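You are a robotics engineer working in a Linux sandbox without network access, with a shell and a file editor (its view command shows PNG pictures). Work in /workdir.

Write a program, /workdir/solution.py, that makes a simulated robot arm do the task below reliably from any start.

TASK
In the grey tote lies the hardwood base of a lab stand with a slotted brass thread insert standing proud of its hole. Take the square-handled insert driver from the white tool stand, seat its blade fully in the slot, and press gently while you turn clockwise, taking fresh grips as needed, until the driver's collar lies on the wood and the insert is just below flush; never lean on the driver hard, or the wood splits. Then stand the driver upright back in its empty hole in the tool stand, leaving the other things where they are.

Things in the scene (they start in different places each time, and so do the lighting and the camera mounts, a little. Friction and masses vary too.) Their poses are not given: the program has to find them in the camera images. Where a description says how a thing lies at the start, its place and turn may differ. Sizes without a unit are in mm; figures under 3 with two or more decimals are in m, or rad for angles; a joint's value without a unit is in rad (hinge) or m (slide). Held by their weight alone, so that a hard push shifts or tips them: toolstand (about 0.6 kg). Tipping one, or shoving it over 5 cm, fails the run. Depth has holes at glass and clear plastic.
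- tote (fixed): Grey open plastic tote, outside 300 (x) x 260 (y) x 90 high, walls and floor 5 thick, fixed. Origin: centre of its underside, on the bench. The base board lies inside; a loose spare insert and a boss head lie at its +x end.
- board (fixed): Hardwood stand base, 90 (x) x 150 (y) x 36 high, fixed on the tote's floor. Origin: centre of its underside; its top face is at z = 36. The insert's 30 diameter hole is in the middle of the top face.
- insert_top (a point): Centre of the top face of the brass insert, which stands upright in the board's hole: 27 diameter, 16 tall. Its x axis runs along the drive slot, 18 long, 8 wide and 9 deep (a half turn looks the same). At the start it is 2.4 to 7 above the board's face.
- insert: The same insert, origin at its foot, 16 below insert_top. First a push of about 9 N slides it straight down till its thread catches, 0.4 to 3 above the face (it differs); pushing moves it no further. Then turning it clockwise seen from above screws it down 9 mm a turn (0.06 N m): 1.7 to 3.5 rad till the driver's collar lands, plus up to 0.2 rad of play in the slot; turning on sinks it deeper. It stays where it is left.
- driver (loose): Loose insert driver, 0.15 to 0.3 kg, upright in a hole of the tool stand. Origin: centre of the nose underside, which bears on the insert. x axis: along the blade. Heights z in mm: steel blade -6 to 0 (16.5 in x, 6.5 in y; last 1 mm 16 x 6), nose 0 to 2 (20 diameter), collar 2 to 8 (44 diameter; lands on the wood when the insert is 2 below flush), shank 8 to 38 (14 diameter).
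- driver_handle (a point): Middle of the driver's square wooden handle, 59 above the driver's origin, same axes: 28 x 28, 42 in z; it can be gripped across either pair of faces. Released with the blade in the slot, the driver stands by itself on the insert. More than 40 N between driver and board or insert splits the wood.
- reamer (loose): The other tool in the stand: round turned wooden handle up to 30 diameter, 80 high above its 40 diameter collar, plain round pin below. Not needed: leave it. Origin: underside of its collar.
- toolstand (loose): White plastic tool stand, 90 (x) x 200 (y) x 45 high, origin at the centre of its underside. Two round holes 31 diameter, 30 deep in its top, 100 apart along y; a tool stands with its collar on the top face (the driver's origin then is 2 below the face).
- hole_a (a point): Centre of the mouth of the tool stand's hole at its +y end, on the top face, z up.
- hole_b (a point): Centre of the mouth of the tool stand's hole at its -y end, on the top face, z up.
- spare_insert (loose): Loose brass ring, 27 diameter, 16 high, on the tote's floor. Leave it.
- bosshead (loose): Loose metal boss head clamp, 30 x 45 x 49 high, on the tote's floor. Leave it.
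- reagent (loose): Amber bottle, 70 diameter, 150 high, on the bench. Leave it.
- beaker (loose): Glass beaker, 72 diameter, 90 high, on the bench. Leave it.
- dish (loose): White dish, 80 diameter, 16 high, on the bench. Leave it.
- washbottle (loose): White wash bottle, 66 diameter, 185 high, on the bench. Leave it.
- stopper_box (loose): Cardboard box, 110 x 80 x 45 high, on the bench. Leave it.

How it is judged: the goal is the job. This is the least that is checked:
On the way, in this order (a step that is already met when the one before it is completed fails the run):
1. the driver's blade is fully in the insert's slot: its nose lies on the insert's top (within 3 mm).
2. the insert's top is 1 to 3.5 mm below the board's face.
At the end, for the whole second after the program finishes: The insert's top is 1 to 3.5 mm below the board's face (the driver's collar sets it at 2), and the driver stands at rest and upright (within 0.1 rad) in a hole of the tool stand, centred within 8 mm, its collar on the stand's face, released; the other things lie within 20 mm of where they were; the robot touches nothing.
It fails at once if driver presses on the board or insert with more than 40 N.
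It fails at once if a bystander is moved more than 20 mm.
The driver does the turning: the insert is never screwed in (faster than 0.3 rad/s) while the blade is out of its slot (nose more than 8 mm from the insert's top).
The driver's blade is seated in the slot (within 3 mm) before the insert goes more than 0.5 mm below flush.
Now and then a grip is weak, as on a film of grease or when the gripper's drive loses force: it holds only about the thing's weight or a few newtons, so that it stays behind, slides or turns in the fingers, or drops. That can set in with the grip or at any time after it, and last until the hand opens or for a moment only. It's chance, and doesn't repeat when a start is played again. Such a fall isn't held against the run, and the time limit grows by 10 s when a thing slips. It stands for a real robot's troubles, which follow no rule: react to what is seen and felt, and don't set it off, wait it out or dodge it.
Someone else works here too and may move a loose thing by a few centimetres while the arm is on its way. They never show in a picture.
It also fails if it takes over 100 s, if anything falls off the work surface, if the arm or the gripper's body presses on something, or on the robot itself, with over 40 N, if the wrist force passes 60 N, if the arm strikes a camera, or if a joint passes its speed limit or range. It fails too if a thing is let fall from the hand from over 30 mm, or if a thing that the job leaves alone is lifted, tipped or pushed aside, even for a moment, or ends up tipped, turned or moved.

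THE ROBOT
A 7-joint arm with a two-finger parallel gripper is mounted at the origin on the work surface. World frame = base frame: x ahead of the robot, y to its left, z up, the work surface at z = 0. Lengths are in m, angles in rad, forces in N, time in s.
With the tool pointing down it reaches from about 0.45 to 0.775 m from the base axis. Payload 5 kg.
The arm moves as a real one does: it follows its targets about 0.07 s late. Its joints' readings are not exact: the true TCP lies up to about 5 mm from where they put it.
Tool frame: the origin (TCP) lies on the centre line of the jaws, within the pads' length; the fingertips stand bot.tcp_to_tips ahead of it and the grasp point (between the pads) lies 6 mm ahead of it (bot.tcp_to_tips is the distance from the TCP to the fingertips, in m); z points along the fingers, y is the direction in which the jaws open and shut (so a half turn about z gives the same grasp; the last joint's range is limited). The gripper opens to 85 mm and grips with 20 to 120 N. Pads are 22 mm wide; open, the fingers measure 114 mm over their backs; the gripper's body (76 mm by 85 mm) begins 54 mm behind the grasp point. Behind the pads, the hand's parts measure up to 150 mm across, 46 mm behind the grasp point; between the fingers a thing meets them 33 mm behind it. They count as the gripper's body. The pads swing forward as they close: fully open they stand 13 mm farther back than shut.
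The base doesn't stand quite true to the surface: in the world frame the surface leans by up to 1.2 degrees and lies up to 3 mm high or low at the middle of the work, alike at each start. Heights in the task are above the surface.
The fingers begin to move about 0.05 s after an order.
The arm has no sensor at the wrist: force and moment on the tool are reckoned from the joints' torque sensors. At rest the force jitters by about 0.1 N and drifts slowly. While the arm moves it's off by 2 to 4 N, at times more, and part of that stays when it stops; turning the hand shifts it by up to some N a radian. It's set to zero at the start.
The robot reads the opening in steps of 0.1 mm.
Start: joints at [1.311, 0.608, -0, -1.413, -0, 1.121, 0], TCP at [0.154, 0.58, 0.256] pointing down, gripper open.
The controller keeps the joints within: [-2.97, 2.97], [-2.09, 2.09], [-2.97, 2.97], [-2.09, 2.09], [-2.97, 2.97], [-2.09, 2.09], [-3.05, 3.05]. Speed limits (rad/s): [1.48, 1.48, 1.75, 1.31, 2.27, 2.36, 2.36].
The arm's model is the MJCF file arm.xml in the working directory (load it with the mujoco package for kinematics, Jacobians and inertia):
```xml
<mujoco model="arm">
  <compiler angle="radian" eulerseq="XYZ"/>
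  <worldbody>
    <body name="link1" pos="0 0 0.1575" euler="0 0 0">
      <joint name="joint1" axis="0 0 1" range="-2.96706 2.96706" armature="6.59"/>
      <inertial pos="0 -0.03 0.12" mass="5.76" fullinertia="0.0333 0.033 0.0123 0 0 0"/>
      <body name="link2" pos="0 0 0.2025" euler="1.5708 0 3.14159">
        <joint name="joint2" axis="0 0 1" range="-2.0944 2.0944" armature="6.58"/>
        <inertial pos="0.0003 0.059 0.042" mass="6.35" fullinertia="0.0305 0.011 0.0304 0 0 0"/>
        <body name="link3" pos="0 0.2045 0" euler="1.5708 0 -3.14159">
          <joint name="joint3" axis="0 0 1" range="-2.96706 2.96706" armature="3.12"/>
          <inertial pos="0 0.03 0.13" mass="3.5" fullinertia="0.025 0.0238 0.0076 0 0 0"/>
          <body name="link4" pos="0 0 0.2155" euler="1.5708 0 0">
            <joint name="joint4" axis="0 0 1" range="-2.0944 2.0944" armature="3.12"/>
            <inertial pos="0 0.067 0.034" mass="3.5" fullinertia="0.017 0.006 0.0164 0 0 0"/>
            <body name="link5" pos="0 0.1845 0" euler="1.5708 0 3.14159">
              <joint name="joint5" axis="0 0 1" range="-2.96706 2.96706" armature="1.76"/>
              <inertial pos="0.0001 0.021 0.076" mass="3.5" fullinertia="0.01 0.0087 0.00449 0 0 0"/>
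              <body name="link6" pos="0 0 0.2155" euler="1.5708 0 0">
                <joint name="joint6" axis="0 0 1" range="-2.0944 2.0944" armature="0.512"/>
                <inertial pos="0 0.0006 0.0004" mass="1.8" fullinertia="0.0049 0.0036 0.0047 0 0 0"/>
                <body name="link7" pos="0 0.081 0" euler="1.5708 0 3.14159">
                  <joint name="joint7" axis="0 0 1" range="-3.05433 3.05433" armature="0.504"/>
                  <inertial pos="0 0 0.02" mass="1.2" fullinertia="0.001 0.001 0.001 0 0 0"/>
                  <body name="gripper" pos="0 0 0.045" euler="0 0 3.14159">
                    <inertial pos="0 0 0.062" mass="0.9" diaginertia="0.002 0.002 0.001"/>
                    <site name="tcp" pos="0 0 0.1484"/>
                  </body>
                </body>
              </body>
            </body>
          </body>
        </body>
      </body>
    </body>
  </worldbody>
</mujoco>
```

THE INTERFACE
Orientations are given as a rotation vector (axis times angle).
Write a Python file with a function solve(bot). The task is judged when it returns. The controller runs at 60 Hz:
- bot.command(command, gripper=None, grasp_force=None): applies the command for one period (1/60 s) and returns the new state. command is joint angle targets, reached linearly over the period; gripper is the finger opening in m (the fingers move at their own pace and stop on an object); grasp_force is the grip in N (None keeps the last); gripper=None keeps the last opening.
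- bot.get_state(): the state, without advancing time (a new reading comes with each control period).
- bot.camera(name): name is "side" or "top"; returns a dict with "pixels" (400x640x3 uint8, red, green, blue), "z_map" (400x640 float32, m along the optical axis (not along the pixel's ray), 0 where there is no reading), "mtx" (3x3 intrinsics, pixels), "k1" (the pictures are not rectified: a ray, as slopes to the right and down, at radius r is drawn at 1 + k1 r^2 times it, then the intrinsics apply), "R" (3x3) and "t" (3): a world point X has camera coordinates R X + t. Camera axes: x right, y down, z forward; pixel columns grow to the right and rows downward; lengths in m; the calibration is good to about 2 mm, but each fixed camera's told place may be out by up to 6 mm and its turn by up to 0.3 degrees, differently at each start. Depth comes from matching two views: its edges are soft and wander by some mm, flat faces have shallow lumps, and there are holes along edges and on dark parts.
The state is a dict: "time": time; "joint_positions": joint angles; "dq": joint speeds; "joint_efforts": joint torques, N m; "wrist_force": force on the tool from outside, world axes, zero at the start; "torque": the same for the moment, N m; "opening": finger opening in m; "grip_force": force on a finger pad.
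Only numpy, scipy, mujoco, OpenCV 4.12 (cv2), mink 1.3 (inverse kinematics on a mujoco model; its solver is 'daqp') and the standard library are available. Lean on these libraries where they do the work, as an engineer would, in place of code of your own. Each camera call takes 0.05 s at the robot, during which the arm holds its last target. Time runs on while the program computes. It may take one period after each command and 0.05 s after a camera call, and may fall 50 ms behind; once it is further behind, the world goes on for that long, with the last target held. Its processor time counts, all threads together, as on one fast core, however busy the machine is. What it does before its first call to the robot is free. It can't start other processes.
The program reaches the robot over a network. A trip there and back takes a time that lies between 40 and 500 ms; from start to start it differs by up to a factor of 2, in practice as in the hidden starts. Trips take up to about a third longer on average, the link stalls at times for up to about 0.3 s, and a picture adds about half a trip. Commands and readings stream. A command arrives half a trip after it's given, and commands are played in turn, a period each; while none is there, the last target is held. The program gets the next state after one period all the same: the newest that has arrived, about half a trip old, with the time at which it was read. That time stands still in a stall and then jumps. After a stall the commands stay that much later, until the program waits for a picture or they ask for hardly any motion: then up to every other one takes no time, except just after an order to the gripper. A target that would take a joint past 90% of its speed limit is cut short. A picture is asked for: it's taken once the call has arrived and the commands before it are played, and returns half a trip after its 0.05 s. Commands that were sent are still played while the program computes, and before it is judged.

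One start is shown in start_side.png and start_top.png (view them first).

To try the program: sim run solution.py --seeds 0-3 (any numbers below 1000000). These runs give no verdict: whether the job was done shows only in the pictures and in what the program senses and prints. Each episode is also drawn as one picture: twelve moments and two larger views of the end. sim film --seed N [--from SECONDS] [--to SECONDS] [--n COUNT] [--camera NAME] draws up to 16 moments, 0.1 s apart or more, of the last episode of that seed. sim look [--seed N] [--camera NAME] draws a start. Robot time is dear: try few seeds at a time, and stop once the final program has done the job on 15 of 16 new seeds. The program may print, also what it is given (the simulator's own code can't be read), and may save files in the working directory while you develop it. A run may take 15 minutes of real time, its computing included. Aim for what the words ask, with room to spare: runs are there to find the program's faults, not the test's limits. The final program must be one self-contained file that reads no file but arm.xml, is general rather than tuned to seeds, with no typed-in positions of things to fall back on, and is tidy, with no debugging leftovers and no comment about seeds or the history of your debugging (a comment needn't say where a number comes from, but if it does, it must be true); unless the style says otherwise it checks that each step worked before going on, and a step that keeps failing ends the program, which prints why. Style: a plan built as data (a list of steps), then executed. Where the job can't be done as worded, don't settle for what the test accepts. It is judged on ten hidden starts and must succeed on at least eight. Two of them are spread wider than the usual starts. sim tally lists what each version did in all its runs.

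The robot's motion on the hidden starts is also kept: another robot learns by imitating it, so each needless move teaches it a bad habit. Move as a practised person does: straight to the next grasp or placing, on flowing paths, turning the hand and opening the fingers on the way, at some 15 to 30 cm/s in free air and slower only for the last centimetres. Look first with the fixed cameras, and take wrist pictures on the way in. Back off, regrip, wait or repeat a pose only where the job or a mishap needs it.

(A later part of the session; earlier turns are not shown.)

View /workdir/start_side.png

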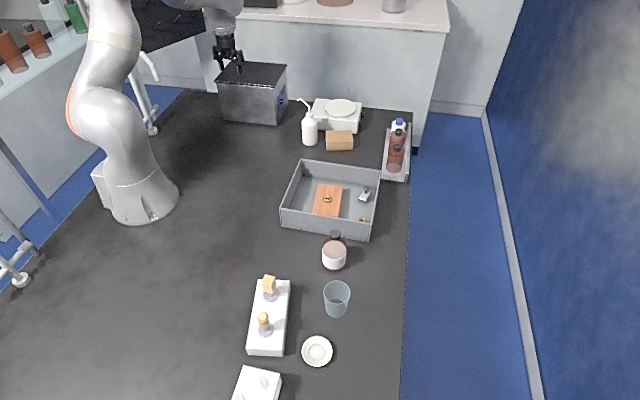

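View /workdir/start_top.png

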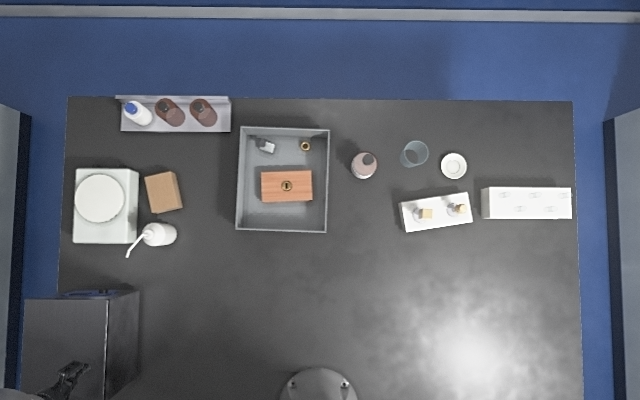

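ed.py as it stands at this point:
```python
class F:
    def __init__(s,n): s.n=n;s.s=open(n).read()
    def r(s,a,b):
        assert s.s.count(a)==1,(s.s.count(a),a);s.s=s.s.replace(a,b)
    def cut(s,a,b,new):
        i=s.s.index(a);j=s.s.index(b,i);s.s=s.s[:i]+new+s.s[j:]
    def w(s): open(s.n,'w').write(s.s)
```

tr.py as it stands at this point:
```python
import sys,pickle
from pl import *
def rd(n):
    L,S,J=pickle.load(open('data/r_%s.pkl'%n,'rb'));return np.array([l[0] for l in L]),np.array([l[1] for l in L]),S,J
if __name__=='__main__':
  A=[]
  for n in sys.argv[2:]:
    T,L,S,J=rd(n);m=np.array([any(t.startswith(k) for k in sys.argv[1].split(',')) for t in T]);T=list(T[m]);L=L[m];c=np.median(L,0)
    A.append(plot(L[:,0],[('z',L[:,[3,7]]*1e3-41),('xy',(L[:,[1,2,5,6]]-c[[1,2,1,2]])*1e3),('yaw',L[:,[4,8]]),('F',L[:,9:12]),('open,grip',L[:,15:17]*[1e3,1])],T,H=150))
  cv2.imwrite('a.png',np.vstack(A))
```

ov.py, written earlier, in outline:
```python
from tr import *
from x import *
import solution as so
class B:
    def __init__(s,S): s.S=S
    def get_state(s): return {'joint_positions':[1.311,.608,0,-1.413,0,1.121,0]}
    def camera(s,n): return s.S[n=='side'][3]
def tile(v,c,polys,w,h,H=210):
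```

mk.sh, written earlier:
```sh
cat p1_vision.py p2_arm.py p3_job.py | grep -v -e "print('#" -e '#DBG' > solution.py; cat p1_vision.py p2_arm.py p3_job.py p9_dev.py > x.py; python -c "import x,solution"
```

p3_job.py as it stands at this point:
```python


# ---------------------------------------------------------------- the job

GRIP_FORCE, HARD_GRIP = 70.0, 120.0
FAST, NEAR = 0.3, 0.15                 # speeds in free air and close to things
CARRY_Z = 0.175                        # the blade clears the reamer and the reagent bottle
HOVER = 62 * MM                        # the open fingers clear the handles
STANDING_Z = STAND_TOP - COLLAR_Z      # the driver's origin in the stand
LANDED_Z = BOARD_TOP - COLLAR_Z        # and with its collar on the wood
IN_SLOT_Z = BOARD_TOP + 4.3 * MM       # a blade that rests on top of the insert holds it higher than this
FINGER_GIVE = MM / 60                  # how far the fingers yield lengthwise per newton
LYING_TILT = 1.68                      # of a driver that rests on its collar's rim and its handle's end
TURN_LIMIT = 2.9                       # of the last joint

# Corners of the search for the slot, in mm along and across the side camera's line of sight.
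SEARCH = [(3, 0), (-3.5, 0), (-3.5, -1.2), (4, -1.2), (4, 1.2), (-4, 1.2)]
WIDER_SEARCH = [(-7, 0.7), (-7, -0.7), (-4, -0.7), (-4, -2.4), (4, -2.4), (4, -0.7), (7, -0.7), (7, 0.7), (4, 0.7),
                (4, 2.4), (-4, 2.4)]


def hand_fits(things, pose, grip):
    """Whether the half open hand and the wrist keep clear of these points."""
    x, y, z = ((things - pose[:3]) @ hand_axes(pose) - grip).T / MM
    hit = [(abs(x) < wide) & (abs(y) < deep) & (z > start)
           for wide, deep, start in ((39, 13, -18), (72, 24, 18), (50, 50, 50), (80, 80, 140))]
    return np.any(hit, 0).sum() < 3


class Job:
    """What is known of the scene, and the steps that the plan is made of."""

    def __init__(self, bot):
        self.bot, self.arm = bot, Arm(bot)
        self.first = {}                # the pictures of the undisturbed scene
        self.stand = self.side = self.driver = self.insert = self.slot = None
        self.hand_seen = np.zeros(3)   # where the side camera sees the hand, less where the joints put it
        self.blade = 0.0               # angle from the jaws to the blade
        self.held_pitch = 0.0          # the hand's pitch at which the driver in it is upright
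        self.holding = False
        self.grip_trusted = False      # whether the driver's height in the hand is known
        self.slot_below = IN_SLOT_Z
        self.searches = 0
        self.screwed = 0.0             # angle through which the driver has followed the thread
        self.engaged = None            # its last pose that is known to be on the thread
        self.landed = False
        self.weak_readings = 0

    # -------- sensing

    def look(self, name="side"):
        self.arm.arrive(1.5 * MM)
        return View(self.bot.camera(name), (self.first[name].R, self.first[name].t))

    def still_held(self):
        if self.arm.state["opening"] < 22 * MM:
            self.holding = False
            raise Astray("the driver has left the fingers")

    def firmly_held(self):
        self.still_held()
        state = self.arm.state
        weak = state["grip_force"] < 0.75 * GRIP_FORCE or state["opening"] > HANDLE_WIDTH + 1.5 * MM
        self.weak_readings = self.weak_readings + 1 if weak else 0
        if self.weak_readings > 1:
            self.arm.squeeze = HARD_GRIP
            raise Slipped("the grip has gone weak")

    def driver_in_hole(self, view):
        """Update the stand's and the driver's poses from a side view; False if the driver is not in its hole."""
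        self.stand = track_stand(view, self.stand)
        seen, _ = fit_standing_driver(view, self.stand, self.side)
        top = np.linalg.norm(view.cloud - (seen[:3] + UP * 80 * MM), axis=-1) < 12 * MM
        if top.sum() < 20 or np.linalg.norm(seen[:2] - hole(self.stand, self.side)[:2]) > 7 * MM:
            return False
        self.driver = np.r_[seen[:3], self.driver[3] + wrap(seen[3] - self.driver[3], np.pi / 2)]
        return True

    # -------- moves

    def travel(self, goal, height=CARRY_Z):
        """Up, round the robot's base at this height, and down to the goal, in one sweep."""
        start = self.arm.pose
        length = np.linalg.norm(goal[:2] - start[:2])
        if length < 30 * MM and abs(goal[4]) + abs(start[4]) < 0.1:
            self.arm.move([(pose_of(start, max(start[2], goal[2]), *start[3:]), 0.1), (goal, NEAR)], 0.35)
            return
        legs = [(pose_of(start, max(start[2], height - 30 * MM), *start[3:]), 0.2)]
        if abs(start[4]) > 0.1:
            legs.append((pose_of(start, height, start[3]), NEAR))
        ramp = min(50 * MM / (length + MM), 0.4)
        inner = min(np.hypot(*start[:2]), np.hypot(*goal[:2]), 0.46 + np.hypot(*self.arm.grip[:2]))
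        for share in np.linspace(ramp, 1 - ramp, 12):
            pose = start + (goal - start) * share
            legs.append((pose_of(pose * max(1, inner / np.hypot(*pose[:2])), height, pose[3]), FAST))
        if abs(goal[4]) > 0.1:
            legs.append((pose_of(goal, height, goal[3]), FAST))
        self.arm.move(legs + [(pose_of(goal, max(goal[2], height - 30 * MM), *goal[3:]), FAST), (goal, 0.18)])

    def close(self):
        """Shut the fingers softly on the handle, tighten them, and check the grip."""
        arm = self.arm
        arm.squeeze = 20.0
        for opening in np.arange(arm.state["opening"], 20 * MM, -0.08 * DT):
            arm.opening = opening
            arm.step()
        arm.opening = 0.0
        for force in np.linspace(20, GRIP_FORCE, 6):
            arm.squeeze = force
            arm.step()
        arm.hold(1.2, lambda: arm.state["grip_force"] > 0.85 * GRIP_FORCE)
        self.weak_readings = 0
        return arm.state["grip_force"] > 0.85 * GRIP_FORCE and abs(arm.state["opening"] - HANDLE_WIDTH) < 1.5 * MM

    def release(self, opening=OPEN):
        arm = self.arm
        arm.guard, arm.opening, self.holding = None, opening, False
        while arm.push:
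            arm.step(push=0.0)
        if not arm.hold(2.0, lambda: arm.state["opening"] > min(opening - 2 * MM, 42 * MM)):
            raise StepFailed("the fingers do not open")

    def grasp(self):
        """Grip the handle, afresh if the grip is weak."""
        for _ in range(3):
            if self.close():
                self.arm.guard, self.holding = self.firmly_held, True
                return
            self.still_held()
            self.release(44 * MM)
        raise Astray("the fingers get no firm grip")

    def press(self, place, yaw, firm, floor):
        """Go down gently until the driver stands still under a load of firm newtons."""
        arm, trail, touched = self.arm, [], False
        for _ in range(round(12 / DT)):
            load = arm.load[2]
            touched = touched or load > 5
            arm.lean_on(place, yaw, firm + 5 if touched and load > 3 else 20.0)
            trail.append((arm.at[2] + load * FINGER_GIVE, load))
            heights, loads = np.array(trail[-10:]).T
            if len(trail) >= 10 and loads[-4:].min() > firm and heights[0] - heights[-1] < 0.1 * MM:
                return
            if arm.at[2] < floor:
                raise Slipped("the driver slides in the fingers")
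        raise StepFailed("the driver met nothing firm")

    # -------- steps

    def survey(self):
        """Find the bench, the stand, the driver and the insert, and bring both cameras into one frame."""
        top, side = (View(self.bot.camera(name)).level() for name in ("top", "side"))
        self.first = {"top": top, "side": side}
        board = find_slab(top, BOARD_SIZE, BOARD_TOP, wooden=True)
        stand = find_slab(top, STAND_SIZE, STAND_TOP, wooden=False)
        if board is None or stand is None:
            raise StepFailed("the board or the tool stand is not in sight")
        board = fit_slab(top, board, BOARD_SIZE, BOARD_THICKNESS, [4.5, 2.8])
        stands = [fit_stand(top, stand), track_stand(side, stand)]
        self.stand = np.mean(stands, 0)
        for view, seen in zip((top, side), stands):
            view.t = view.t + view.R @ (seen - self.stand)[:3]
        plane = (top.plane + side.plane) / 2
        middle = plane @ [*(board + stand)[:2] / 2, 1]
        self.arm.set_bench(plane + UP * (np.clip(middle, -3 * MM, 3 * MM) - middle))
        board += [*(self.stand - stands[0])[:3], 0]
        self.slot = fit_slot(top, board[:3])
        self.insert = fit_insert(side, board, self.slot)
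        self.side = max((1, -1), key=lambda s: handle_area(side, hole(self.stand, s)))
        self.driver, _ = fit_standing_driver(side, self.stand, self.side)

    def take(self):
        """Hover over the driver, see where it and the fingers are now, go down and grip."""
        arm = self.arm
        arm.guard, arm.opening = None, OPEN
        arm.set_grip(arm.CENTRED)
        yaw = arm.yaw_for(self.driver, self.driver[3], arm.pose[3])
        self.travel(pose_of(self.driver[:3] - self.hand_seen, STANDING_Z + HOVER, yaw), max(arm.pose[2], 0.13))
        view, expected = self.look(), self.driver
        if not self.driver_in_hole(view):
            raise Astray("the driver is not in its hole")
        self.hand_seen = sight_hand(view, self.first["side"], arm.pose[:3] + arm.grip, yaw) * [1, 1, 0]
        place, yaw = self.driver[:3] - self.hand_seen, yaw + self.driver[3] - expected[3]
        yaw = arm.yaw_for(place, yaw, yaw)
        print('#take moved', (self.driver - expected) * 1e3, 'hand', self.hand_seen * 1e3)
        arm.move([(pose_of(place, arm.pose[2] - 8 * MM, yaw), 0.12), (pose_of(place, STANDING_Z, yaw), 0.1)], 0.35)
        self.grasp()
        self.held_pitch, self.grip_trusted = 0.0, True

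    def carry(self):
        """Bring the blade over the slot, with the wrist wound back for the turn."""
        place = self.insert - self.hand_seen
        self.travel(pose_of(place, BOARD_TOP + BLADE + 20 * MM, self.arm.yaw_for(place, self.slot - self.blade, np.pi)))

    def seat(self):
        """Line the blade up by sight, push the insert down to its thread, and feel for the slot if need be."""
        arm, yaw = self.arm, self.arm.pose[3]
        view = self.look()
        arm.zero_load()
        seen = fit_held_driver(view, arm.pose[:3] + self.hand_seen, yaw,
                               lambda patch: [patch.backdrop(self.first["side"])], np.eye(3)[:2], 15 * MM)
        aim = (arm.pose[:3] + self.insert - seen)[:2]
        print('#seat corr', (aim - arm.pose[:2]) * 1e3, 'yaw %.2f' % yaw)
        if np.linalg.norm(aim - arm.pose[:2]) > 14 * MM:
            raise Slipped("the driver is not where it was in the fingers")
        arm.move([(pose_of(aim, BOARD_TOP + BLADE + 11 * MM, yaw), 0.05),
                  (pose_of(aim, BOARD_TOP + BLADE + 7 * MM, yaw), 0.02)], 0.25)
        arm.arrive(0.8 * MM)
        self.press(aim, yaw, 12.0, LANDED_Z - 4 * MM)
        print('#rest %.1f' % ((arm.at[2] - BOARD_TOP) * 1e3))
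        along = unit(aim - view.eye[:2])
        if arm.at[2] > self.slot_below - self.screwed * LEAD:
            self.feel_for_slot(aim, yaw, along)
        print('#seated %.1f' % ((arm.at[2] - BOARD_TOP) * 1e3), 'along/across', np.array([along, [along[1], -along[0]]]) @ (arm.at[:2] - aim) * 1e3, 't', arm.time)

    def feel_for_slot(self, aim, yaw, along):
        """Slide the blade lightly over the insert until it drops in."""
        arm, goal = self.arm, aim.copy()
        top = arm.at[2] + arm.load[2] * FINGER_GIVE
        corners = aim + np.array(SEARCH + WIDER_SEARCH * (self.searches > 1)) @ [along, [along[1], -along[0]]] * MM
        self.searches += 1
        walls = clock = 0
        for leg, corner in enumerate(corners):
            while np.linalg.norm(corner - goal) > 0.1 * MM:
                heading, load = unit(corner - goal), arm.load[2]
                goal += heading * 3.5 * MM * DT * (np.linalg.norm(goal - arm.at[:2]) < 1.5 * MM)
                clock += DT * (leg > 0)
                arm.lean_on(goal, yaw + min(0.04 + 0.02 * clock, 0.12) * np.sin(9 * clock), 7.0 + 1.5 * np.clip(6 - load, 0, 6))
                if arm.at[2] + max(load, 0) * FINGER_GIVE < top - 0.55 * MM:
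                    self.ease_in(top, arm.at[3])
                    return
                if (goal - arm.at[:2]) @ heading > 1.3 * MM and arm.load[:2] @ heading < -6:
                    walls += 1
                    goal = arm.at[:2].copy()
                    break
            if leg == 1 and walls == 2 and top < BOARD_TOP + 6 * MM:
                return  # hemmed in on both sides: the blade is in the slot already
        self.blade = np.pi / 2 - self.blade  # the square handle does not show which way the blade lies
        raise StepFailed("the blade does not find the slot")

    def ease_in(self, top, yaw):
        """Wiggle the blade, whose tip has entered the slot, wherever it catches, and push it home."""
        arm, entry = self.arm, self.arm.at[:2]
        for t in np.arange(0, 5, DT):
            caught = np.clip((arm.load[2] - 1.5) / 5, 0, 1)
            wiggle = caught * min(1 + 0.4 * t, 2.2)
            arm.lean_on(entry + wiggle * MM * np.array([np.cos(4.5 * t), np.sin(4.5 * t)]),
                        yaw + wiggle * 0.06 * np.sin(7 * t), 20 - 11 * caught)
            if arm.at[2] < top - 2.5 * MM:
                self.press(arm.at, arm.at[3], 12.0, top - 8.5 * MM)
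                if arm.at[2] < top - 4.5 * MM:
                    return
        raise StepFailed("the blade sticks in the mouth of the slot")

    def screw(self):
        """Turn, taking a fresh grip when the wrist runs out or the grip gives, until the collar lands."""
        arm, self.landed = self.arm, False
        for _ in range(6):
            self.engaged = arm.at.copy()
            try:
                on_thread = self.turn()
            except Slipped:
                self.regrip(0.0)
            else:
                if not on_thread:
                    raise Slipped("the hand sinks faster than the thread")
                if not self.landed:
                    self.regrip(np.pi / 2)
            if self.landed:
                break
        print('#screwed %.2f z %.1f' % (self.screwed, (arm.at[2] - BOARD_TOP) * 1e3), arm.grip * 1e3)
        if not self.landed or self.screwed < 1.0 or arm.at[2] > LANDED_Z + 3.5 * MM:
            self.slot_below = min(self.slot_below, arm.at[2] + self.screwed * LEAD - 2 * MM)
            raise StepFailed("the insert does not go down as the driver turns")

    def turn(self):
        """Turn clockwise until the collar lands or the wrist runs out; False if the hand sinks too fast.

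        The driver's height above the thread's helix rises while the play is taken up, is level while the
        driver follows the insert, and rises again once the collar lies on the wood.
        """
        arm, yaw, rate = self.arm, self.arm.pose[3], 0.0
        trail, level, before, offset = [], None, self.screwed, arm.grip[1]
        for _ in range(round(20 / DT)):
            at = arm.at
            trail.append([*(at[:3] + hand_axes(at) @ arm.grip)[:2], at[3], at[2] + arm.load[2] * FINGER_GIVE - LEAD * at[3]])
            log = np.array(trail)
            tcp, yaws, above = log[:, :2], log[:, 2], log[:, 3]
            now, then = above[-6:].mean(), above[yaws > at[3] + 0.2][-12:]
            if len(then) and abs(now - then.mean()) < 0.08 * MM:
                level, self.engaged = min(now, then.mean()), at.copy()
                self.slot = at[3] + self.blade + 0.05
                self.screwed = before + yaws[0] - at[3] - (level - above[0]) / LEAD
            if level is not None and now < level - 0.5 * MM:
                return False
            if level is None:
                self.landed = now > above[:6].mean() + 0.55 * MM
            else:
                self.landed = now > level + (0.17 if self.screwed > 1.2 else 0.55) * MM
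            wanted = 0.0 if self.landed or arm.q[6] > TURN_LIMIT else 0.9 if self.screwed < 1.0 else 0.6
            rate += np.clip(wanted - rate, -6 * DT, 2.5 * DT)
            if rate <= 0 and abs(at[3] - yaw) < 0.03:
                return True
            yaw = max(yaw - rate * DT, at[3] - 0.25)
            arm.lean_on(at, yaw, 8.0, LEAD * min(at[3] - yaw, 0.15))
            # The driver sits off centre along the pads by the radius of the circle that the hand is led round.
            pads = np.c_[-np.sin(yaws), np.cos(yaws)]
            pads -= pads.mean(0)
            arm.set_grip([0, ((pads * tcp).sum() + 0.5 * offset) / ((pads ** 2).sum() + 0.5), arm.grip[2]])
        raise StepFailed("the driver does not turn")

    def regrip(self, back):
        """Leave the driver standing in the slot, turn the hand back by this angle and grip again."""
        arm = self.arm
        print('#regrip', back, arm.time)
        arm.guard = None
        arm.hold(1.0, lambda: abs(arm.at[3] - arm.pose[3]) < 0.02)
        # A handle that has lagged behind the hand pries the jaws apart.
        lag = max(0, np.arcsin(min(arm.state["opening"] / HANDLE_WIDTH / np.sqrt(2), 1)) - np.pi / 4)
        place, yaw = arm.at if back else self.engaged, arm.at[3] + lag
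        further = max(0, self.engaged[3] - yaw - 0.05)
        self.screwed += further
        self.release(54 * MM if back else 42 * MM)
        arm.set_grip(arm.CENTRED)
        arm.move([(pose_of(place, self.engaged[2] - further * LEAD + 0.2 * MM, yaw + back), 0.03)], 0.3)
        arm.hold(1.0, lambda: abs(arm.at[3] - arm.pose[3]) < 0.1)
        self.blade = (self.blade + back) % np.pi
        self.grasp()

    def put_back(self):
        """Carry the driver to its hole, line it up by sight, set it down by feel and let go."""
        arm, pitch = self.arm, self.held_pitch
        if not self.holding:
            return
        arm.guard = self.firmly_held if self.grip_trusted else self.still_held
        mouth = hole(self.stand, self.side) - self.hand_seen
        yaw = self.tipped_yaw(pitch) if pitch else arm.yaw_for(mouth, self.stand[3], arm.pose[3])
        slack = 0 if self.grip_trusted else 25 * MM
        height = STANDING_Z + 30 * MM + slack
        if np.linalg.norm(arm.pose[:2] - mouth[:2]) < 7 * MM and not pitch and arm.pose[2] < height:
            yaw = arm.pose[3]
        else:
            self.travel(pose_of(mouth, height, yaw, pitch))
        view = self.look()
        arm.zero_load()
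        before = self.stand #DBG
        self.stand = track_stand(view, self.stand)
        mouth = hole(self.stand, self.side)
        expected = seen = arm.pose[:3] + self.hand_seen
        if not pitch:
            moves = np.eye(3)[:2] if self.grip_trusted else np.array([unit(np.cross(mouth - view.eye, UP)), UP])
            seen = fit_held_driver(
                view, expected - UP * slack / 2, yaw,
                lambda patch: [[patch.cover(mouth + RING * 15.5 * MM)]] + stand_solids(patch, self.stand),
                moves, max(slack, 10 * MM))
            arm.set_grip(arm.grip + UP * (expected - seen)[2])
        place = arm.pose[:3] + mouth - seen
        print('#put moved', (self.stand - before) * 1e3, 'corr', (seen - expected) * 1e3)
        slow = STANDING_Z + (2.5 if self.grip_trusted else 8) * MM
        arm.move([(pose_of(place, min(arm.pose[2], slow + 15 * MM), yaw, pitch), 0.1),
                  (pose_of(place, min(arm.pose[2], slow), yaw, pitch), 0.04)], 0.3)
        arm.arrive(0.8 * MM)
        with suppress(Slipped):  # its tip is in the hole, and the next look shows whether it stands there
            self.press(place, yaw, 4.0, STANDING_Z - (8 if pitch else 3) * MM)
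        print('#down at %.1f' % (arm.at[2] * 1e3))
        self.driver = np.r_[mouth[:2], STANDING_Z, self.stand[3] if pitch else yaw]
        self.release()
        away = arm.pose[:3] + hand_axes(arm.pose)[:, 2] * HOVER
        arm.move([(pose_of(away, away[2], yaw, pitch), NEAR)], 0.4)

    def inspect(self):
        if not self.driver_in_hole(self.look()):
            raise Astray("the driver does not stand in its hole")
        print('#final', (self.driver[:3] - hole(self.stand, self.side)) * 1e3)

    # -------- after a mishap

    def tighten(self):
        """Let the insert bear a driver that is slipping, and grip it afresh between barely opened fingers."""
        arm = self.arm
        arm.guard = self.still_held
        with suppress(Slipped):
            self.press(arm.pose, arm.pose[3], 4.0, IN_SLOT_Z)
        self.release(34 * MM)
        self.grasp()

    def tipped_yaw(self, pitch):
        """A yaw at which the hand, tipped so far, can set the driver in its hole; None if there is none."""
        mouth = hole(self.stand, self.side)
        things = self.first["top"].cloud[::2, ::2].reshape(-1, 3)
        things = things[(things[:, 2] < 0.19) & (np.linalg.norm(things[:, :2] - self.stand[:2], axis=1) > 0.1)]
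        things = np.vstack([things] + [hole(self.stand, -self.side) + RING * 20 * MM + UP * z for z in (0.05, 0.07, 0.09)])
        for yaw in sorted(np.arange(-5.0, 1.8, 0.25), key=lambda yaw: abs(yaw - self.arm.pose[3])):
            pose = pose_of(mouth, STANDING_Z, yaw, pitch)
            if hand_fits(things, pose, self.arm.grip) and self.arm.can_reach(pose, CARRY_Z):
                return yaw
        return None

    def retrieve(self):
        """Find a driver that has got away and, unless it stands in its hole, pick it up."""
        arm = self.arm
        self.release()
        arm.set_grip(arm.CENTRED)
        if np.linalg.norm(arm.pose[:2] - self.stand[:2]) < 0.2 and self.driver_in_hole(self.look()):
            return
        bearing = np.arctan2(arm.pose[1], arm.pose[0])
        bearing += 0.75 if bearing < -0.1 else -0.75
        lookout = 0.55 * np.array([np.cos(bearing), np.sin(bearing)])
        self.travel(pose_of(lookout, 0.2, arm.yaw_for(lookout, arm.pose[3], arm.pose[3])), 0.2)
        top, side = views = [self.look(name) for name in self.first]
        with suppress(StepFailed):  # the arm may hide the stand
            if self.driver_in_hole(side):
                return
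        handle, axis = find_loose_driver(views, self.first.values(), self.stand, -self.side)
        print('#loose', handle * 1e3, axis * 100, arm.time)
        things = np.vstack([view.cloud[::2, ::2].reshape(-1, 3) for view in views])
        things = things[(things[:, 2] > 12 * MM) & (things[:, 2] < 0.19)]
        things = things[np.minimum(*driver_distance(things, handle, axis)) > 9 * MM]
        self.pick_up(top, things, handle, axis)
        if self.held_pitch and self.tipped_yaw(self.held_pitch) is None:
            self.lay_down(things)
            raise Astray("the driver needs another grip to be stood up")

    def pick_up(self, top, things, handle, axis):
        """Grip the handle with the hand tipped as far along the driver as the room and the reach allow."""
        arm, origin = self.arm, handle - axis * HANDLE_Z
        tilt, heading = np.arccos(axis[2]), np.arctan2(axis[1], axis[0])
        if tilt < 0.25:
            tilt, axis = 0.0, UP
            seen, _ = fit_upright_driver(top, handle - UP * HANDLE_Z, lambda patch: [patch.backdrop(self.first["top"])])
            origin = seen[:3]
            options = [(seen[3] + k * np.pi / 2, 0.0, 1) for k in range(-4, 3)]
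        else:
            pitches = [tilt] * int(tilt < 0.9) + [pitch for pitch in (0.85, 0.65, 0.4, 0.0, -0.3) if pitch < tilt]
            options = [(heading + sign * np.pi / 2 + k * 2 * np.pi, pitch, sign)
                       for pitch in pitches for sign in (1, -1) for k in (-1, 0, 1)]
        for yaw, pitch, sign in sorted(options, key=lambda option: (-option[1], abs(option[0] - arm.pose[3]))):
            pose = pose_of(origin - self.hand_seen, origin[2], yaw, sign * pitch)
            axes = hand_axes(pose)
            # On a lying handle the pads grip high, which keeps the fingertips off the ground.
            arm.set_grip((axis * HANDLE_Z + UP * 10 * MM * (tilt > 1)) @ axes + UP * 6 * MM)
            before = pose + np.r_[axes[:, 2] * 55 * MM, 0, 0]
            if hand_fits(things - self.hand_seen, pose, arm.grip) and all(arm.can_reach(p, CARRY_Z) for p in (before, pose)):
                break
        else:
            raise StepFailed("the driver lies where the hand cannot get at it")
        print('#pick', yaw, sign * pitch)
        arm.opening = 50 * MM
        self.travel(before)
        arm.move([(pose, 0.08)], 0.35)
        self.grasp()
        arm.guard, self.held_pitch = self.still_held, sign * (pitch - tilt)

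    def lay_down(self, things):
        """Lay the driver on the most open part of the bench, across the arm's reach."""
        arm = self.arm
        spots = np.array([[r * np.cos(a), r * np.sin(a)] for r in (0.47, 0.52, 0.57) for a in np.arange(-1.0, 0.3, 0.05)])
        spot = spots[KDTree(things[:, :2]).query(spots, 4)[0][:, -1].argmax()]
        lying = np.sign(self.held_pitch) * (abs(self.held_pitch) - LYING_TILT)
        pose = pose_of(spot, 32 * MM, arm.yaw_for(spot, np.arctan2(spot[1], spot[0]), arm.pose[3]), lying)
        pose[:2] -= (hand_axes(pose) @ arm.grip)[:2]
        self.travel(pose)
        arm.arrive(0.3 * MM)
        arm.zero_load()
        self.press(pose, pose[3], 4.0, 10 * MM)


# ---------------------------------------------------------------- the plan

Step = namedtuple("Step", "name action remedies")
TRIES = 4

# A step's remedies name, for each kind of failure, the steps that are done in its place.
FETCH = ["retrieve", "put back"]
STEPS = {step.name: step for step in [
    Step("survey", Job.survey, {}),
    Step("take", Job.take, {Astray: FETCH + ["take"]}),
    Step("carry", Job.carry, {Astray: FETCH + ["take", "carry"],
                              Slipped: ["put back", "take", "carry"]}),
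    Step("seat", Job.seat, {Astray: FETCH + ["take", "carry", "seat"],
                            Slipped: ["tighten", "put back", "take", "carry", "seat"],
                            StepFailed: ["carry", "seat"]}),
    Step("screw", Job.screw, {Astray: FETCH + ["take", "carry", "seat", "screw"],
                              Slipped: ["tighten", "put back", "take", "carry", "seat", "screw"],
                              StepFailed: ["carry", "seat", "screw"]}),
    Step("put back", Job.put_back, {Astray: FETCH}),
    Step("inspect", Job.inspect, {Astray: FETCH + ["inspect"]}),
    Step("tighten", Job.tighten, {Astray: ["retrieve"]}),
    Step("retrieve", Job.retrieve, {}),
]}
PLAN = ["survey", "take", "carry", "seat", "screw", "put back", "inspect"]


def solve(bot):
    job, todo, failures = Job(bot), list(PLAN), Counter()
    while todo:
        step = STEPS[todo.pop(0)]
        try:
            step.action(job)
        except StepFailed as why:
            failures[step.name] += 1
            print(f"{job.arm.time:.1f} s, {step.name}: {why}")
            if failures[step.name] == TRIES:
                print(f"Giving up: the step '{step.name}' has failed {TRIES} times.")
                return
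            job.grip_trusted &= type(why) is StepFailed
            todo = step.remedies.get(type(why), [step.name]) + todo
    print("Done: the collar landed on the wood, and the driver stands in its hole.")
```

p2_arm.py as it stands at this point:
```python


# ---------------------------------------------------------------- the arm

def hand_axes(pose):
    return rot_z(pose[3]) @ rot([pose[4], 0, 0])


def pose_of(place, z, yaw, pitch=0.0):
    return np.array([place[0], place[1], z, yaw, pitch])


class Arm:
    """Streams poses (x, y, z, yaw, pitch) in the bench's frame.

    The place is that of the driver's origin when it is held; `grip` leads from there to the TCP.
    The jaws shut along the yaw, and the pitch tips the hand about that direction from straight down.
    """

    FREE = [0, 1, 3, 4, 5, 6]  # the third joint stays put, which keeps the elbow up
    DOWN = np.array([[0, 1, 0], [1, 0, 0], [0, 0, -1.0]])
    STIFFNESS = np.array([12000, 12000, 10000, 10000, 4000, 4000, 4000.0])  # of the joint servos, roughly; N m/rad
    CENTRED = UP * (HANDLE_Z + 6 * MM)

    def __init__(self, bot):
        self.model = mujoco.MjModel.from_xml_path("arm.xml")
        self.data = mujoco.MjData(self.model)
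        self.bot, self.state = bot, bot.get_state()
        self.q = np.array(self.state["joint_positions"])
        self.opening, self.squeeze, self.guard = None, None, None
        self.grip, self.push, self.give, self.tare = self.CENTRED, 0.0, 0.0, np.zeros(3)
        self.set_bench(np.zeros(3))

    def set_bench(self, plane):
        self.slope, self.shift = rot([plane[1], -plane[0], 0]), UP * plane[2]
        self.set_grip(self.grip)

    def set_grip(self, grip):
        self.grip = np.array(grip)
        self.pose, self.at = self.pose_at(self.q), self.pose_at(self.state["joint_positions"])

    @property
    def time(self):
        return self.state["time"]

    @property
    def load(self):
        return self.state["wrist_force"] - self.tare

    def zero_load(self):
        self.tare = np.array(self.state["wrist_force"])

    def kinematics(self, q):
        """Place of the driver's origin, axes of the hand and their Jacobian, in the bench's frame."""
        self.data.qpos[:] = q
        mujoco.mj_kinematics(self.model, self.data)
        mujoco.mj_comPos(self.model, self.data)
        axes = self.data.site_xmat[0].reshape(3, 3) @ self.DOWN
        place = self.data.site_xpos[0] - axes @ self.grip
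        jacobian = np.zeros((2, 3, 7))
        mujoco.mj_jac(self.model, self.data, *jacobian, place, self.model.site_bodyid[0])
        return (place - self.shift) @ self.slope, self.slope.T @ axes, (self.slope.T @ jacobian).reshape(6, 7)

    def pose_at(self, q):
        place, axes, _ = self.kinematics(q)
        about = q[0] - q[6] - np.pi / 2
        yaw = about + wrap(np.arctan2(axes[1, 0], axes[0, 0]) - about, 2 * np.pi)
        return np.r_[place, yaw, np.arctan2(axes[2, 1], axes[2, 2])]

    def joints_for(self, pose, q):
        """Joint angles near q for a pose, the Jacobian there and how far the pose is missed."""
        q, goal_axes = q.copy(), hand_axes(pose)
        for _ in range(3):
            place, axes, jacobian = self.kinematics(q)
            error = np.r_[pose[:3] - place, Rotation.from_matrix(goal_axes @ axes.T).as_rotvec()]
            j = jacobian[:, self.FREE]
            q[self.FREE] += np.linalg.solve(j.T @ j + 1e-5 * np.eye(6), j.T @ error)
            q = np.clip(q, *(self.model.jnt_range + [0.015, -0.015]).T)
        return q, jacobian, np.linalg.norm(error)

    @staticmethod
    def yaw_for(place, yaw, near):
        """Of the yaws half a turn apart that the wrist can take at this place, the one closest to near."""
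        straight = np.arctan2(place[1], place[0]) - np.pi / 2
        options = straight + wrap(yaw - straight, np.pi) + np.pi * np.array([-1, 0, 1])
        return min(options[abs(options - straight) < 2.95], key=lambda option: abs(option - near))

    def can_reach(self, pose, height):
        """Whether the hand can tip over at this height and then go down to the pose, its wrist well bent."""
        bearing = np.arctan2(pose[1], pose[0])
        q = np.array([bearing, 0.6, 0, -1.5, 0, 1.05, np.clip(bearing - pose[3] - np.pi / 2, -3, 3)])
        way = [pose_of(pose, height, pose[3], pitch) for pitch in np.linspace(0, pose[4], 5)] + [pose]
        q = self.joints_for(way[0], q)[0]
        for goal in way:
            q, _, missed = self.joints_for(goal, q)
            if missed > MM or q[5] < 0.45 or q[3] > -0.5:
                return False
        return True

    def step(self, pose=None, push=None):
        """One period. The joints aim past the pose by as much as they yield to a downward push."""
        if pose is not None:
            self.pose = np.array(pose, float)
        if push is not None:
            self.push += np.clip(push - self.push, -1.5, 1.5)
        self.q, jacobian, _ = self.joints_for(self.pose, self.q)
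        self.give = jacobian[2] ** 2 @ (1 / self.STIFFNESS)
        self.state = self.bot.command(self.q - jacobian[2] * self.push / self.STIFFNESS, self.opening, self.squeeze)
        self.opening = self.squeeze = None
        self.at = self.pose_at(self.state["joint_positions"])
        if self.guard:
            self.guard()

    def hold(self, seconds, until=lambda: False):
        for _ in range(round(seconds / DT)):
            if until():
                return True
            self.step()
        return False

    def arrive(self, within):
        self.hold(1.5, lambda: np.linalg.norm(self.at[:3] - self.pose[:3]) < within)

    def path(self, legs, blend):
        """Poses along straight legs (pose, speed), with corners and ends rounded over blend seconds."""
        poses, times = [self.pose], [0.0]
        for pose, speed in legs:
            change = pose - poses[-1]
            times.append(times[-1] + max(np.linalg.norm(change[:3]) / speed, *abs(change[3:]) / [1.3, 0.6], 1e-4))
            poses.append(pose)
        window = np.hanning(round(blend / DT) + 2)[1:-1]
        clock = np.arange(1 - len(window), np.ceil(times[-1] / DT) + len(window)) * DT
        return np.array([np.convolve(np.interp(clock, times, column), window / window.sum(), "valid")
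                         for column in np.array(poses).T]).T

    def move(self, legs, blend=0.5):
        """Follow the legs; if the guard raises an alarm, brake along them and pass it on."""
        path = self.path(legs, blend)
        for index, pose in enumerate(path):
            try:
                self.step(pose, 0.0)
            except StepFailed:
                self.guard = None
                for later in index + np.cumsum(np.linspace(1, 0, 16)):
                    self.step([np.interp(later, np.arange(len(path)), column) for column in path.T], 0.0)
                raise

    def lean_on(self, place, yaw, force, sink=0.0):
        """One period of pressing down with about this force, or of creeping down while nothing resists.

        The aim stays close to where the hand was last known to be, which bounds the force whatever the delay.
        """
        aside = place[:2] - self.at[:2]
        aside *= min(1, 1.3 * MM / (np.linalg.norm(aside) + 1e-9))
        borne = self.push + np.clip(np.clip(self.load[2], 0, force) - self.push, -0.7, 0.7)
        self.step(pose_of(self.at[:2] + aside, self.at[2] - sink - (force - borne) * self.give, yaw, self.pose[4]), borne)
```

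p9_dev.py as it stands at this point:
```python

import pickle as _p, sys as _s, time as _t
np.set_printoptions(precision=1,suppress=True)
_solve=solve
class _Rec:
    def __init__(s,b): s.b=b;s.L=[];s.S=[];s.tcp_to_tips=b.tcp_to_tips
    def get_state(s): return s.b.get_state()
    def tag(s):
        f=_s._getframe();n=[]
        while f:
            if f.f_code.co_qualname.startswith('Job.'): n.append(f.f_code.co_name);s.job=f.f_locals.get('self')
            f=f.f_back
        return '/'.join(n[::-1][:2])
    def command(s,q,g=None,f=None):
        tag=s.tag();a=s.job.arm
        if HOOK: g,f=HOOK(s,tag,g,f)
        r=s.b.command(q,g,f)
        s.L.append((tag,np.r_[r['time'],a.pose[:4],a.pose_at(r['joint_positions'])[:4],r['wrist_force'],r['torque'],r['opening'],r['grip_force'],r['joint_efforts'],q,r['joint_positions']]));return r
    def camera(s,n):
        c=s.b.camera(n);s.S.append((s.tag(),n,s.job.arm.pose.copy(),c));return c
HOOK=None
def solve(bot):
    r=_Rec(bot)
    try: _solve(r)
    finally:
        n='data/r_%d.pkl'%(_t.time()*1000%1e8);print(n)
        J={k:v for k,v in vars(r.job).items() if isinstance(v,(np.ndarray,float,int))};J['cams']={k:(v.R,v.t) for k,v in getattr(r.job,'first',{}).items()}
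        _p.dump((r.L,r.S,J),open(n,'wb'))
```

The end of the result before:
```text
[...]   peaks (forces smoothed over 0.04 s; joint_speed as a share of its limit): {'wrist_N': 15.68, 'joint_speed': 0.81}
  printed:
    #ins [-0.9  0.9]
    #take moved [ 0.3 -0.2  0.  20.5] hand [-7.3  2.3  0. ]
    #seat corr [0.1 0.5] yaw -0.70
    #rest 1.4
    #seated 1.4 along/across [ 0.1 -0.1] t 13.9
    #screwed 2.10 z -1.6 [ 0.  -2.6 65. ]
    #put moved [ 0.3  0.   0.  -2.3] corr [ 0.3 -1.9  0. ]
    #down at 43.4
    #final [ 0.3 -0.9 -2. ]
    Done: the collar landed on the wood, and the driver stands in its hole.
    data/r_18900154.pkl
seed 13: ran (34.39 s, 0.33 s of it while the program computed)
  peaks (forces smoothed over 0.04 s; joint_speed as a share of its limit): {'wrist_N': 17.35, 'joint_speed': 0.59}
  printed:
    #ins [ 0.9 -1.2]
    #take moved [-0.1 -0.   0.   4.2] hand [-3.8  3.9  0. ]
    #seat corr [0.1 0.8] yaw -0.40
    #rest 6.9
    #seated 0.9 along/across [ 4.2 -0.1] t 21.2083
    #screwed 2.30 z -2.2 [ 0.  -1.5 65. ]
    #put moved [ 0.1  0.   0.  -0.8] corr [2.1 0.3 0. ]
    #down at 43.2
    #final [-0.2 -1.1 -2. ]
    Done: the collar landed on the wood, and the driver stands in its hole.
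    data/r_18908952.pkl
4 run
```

```bash
cd /workdir; export OMP_NUM_THREADS=1 OPENBLAS_NUM_THREADS=1; python - <<'E'
from ed import F
j=F('p3_job.py')
j.cut("SEARCH = [","\n\n\n",'''SEARCH = [(5.5, 0), (-4.5, 0), (-4.5, -1.3), (5, -1.3), (5, 1.3), (-4.5, 1.3)]
WIDER_SEARCH = [(9, -0.7), (9, 0.7), (-8, 0.7), (-8, -0.7), (-4, -0.7), (-4, -2.5), (5, -2.5), (5, 2.5), (-4, 2.5)]''')
j.r("SEARCH + WIDER_SEARCH * (self.searches > 1)","SEARCH if self.searches < 2 else WIDER_SEARCH")
j.r("clock += DT * (leg > 0)","clock += DT")
j.r("min(0.04 + 0.02 * clock, 0.12)","min(0.06 + 0.015 * clock, 0.13)")
j.r("        self.searches += 1\n","")
j.r("        self.blade = np.pi / 2 - self.blade","        self.searches += 1\n        self.blade = np.pi / 2 - self.blade")
j.r("        self.searches = 0\n","        self.searches = 0              # that have failed to find the slot\n")
j.w()
a=F('p2_arm.py')
a.cut("    def move(","    def lean_on",'''    def move(self, legs, blend=0.5):
        """Follow the legs within the joints' speeds; if the guard raises an alarm, brake and pass it on."""
        path = self.path(legs, blend)
        index, pace, alarm = 0.0, 1.0, None
        while index < len(path) - 1 and pace > 0:
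            index, q = index + pace, self.q
            try:
                self.step([np.interp(index, np.arange(len(path)), column) for column in path.T], 0.0)
            except StepFailed as why:
                alarm, self.guard = why, None
            share = (abs(self.q - q) / DT / self.SPEED_LIMITS).max()
            pace = pace - 0.06 if alarm else min(1, pace * 0.7 / (share + 1e-9))
        if alarm:
            raise alarm

''')
a.r("    CENTRED =","    SPEED_LIMITS = np.array([1.48, 1.48, 1.75, 1.31, 2.27, 2.36, 2.36])\n    CENTRED =")
a.w()
d=F('p9_dev.py')
d.r("        if HOOK: g,f=HOOK(s,tag,g,f)\n        r=s.b.command(q,g,f)\n",'''        for e in EV:
            if tag.startswith(e[1]):
                e[2]-=DT
                if e[2]<=0 and e[0]:
                    print('!!',e[0],tag,a.time,a.pose[:3]*1e3)
                    if e[0]=='weak': s.weak=True
                    else: s.drop=18
                    e[0]=None
        if s.drop:
            s.drop-=1;g=.036 if s.drop else 0.
        r=dict(s.b.command(q,g,f))
        if r['opening']>.031: s.weak=False
        if s.weak: r['grip_force']/=2
''')
d.r("class _Rec:\n","class _Rec:\n    weak=False;drop=0\n");d.r("HOOK=None","EV=[]");d.w()
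E
sh mk.sh; cat > t.sh <<'E'
# name seed code
(cat x.py; echo "$3") > t_$1.py; sim run t_$1.py --seeds $2 > o_$1.txt 2>&1; echo "== $1 $3"; cat o_$1.txt
E
sh t.sh a 11 "TURN_LIMIT=0.3;IN_SLOT_Z=0.04;EV=[['weak','screw/turn',2.3]]"; sh t.sh b 3 "EV=[['weak','carry',0.15],['weak','seat/press',1.5],['weak','put_back',1.5]]"; sh t.sh c 5 "EV=[['drop','carry',1.45]]"
```

```text
== a TURN_LIMIT=0.3;IN_SLOT_Z=0.04;EV=[['weak','screw/turn',2.3]]
seed 11: ran (34.42 s, 0.32 s of it while the program computed)
  peaks (forces smoothed over 0.04 s; joint_speed as a share of its limit): {'wrist_N': 15.89, 'joint_speed': 0.7}
  printed:
    #ins [-0.9  0.9]
    #take moved [ 0.2 -0.2  0.  26.3] hand [-7.2  2.2  0. ]
    #seat corr [0.2 0.5] yaw -0.70
    #rest 1.3
    #seated 1.4 along/across [-0.7 -0. ] t 16.6667
    #regrip 1.5707963267948966 18.2167
    #regrip 0.0 20.9667
    !! weak screw/turn 22.8833 [481.  100.8  41.3]
    #regrip 0.0 22.9167
    #regrip 0.0 24.4333
    #screwed 2.01 z -0.4 [ 0.   0.2 65. ]
    #put moved [ 0.5  0.2  0.  -0.1] corr [ 1.1 -1.8  0. ]
    #down at 44.5
    #final [ 0.  -0.5 -2. ]
    Done: the collar landed on the wood, and the driver stands in its hole.
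    data/r_19092529.pkl
seed 11 drawn, picture: /workdir/pics/film_31_11.png
1 run
== b EV=[['weak','carry',0.15],['weak','seat/press',1.5],['weak','put_back',1.5]]
seed 3: ran (46.78 s, 0.52 s of it while the program computed)
  peaks (forces smoothed over 0.04 s; joint_speed as a share of its limit): {'wrist_N': 17.92, 'joint_speed': 0.67}
  printed:
    #ins [ 0.9 -2.2]
    #take moved [ 0.1 -0.2  0.  -3.3] hand [-3.2  1.3  0. ]
    !! weak carry/travel 6.25 [ 504.8 -155.1   45.3]
    6.6 s, carry: the grip has gone weak
    #put moved [ 0.2 -0.1  0.   1. ] corr [ 0.6  0.3 -1.6]
    !! weak put_back/press 8.325 [ 504.4 -154.3   47.9]
    #down at 41.6
    #take moved [ 0.8 -0.7  0.  -4.3] hand [-2.7  1.5  0. ]
    #seat corr [-0.9  3.8] yaw -0.66
    !! weak seat/press 18.6083 [535.1  77.3  48.1]
    18.6 s, seat: the grip has gone weak
    #put moved [-0.  -0.   0.  -0.1] corr [-0.3 -0.1 -1.6]
    #down at 41.8
    #take moved [  0.9  -0.7   0.  -13.1] hand [-2.5  0.8  0. ]
    #seat corr [-0.8  4. ] yaw -0.66
    #rest 2.0
    #seated 2.0 along/across [-0.1 -0.2] t 36.0667
    #screwed 2.09 z -0.9 [ 0.   0.5 65. ]
    #put moved [ 0.  -0.1  0.   0.5] corr [ 0.2 -0.4  0. ]
    #down at 43.1
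    #final [ 0.2  0.  -2. ]
    Done: the collar landed on the wood, and the driver stands in its hole.
    data/r_19156015.pkl
seed 3 drawn, picture: /workdir/pics/film_32_3.png
1 run
== c EV=[['drop','carry',1.45]]
seed 5: ran (31.38 s, 1.27 s of it while the program computed)
  peaks (forces smoothed over 0.04 s; joint_speed as a share of its limit): {'wrist_N': 12.93, 'joint_speed': 0.54}
  printed:
    #ins [ 1.  -0.8]
    #take moved [-0.2  0.1  0.   8.4] hand [-4.8  0.5  0. ]
    !! drop carry/travel 8.35 [579.6 -91.4 175. ]
    8.8 s, carry: the grip has gone weak
    9.2 s, put back: the driver has left the fingers
    #loose [595.1  55.   15.5] [ -0.9  99.4 -11.2] 11.6667
    #pick 0.008724304147672335 0.3
    20.8 s, retrieve: the driver needs another grip to be stood up
    #loose [462.  -64.4  16.3] [19.4 97.9 -6.1] 24.4083
    24.4 s, retrieve: the driver lies where the hand cannot get at it
    #loose [461.4 -65.   17. ] [20.8 97.7 -5.3] 26.9417
    26.9 s, retrieve: the driver lies where the hand cannot get at it
    #loose [461.1 -65.2  16.5] [17.6 98.2 -6.2] 29.425
    29.4 s, retrieve: the driver lies where the hand cannot get at it
    Giving up: the step 'retrieve' has failed 4 times.
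    data/r_19199832.pkl
seed 5 drawn, picture: /workdir/pics/film_33_5.png
1 run
```

```bash
cd /workdir; python tr.py seat,screw 19092529
```

View /workdir/a.png

View /workdir/pics/film_33_5.png

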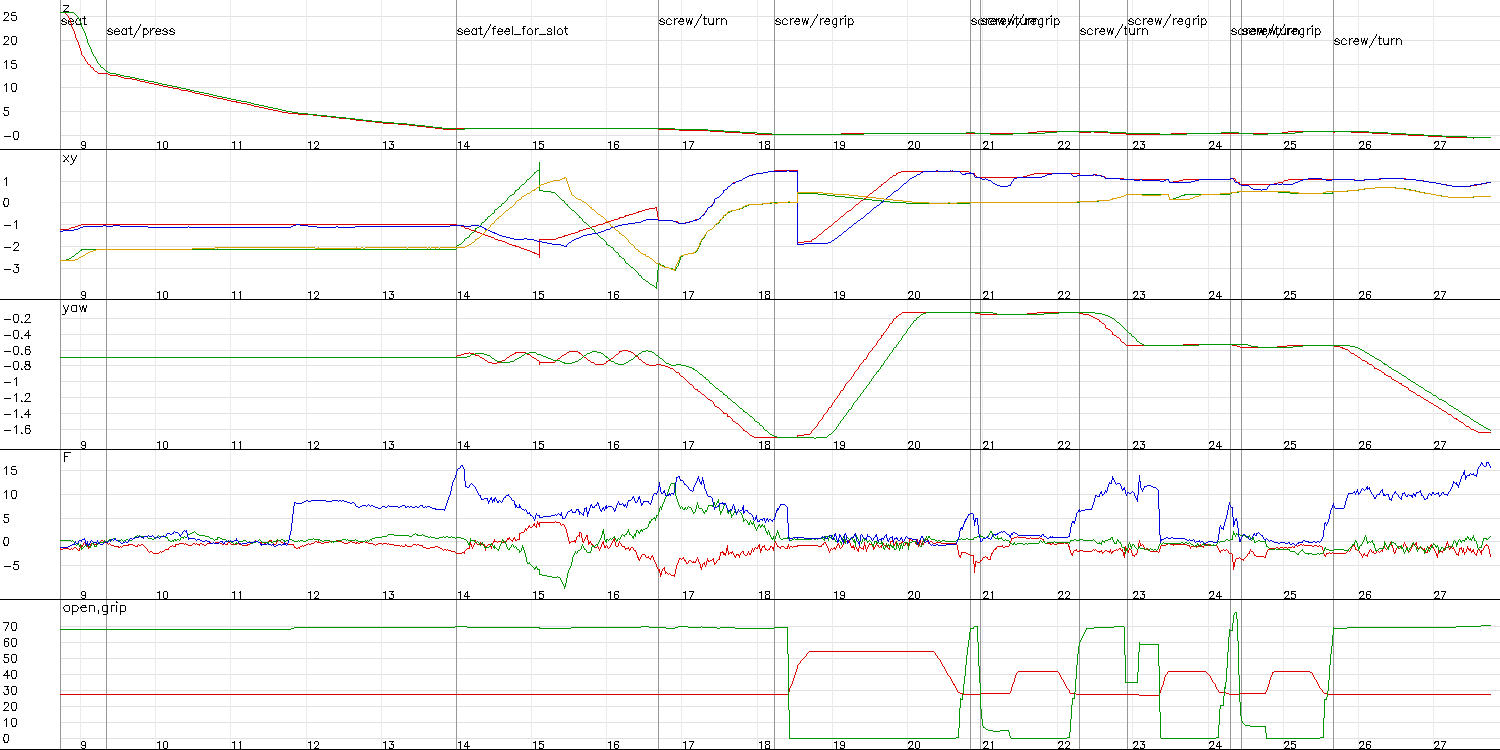

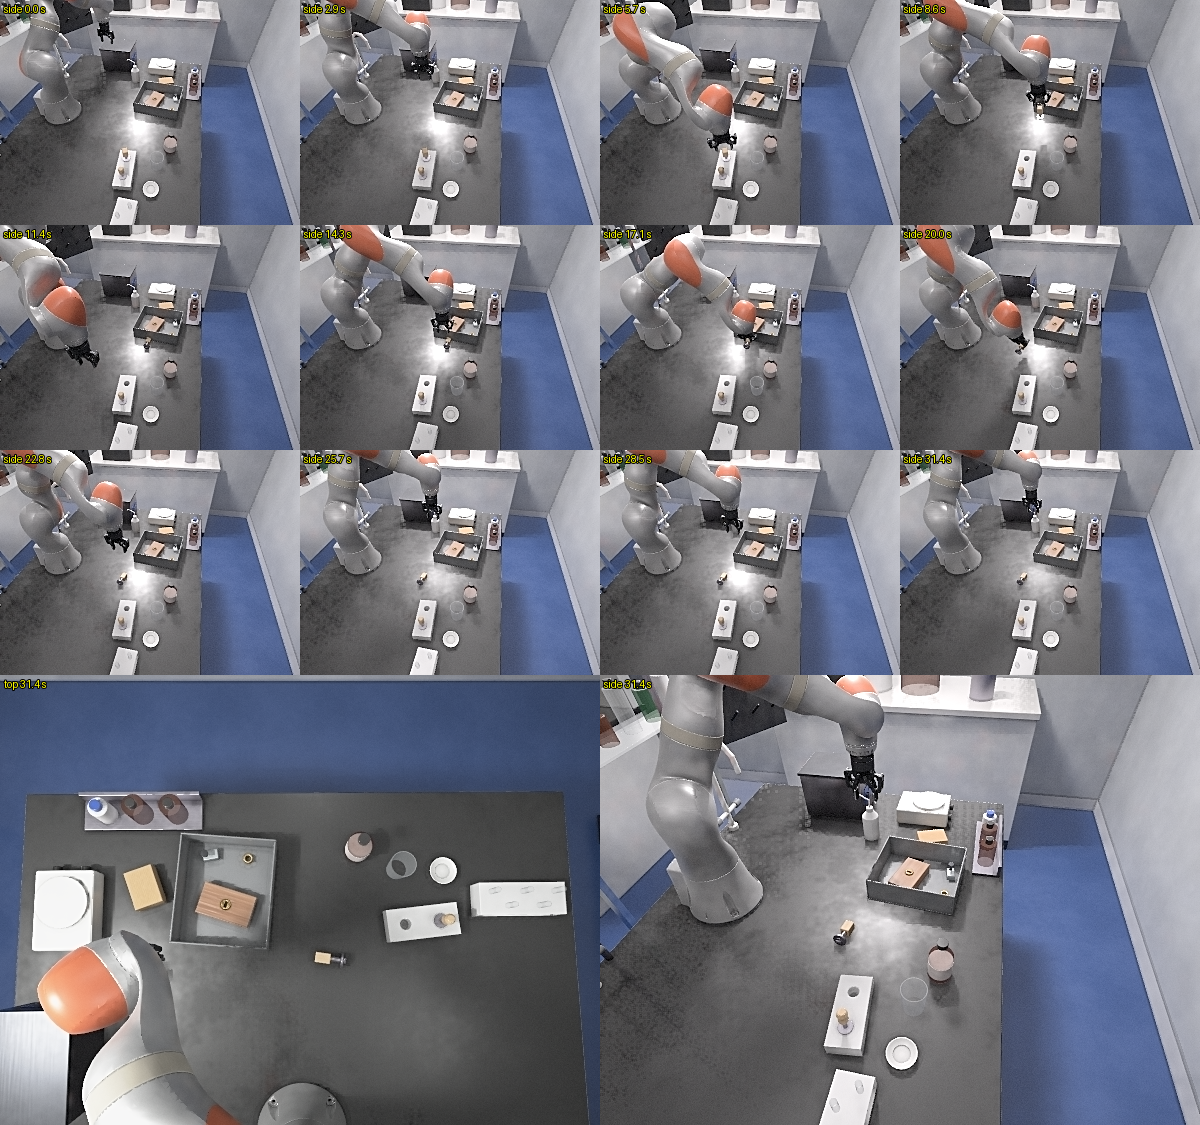

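```bash
cd /workdir; export OMP_NUM_THREADS=1 OPENBLAS_NUM_THREADS=1; cat > v12.py <<'E'
from ov import *
T,L,S,J=rd(sys.argv[1]);j=Job(B(S));j.survey();R=[s for s in S if s[0].startswith('retrieve')][-2:]
views=[View(s[3],J['cams'][s[1]]) for s in R]
handle,axis=find_loose_driver(views,j.first.values(),j.stand,-j.side)
things=np.vstack([v.cloud[::2,::2].reshape(-1,3) for v in views]);things=things[(things[:,2]>.012)&(things[:,2]<.19)];things=things[np.minimum(*driver_distance(things,handle,axis))>.009]
print((things[np.linalg.norm(things-handle,axis=1)<.08]-handle)*1e3)
a=j.arm;h=np.arctan2(axis[1],axis[0]);o=handle-axis*.059
for p in(.85,.65,.4,0):
  for s in(1,-1):
    for k in(-1,0):
        pose=pose_of(o,o[2],h+s*np.pi/2+k*2*np.pi,s*p);a.set_grip((axis*.059+UP*.01)@hand_axes(pose)+UP*.006);print(pose[3:],hand_fits(things,pose,a.grip),a.can_reach(pose,.175))
E
python v12.py 19199832
```

```text
#ins [ 1.  -0.8]
[[-24.6   1.3   0.4]
 [-30.1 -24.6  -0.7]
 [-38.9 -40.6  -3.8]]
[-3.3  0.8] False False
[3.  0.8] False False
[-6.5 -0.8] False False
[-0.2 -0.8] False False
[-3.3  0.7] True False
[3.  0.7] True False
[-6.5 -0.7] True False
[-0.2 -0.7] True False
[-3.3  0.4] True False
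[3.  0.4] True False
[-6.5 -0.4] True False
[-0.2 -0.4] True False
[-3.3  0. ] True False
[3. 0.] True False
[-6.5  0. ] True False
[-0.2  0. ] True False
```

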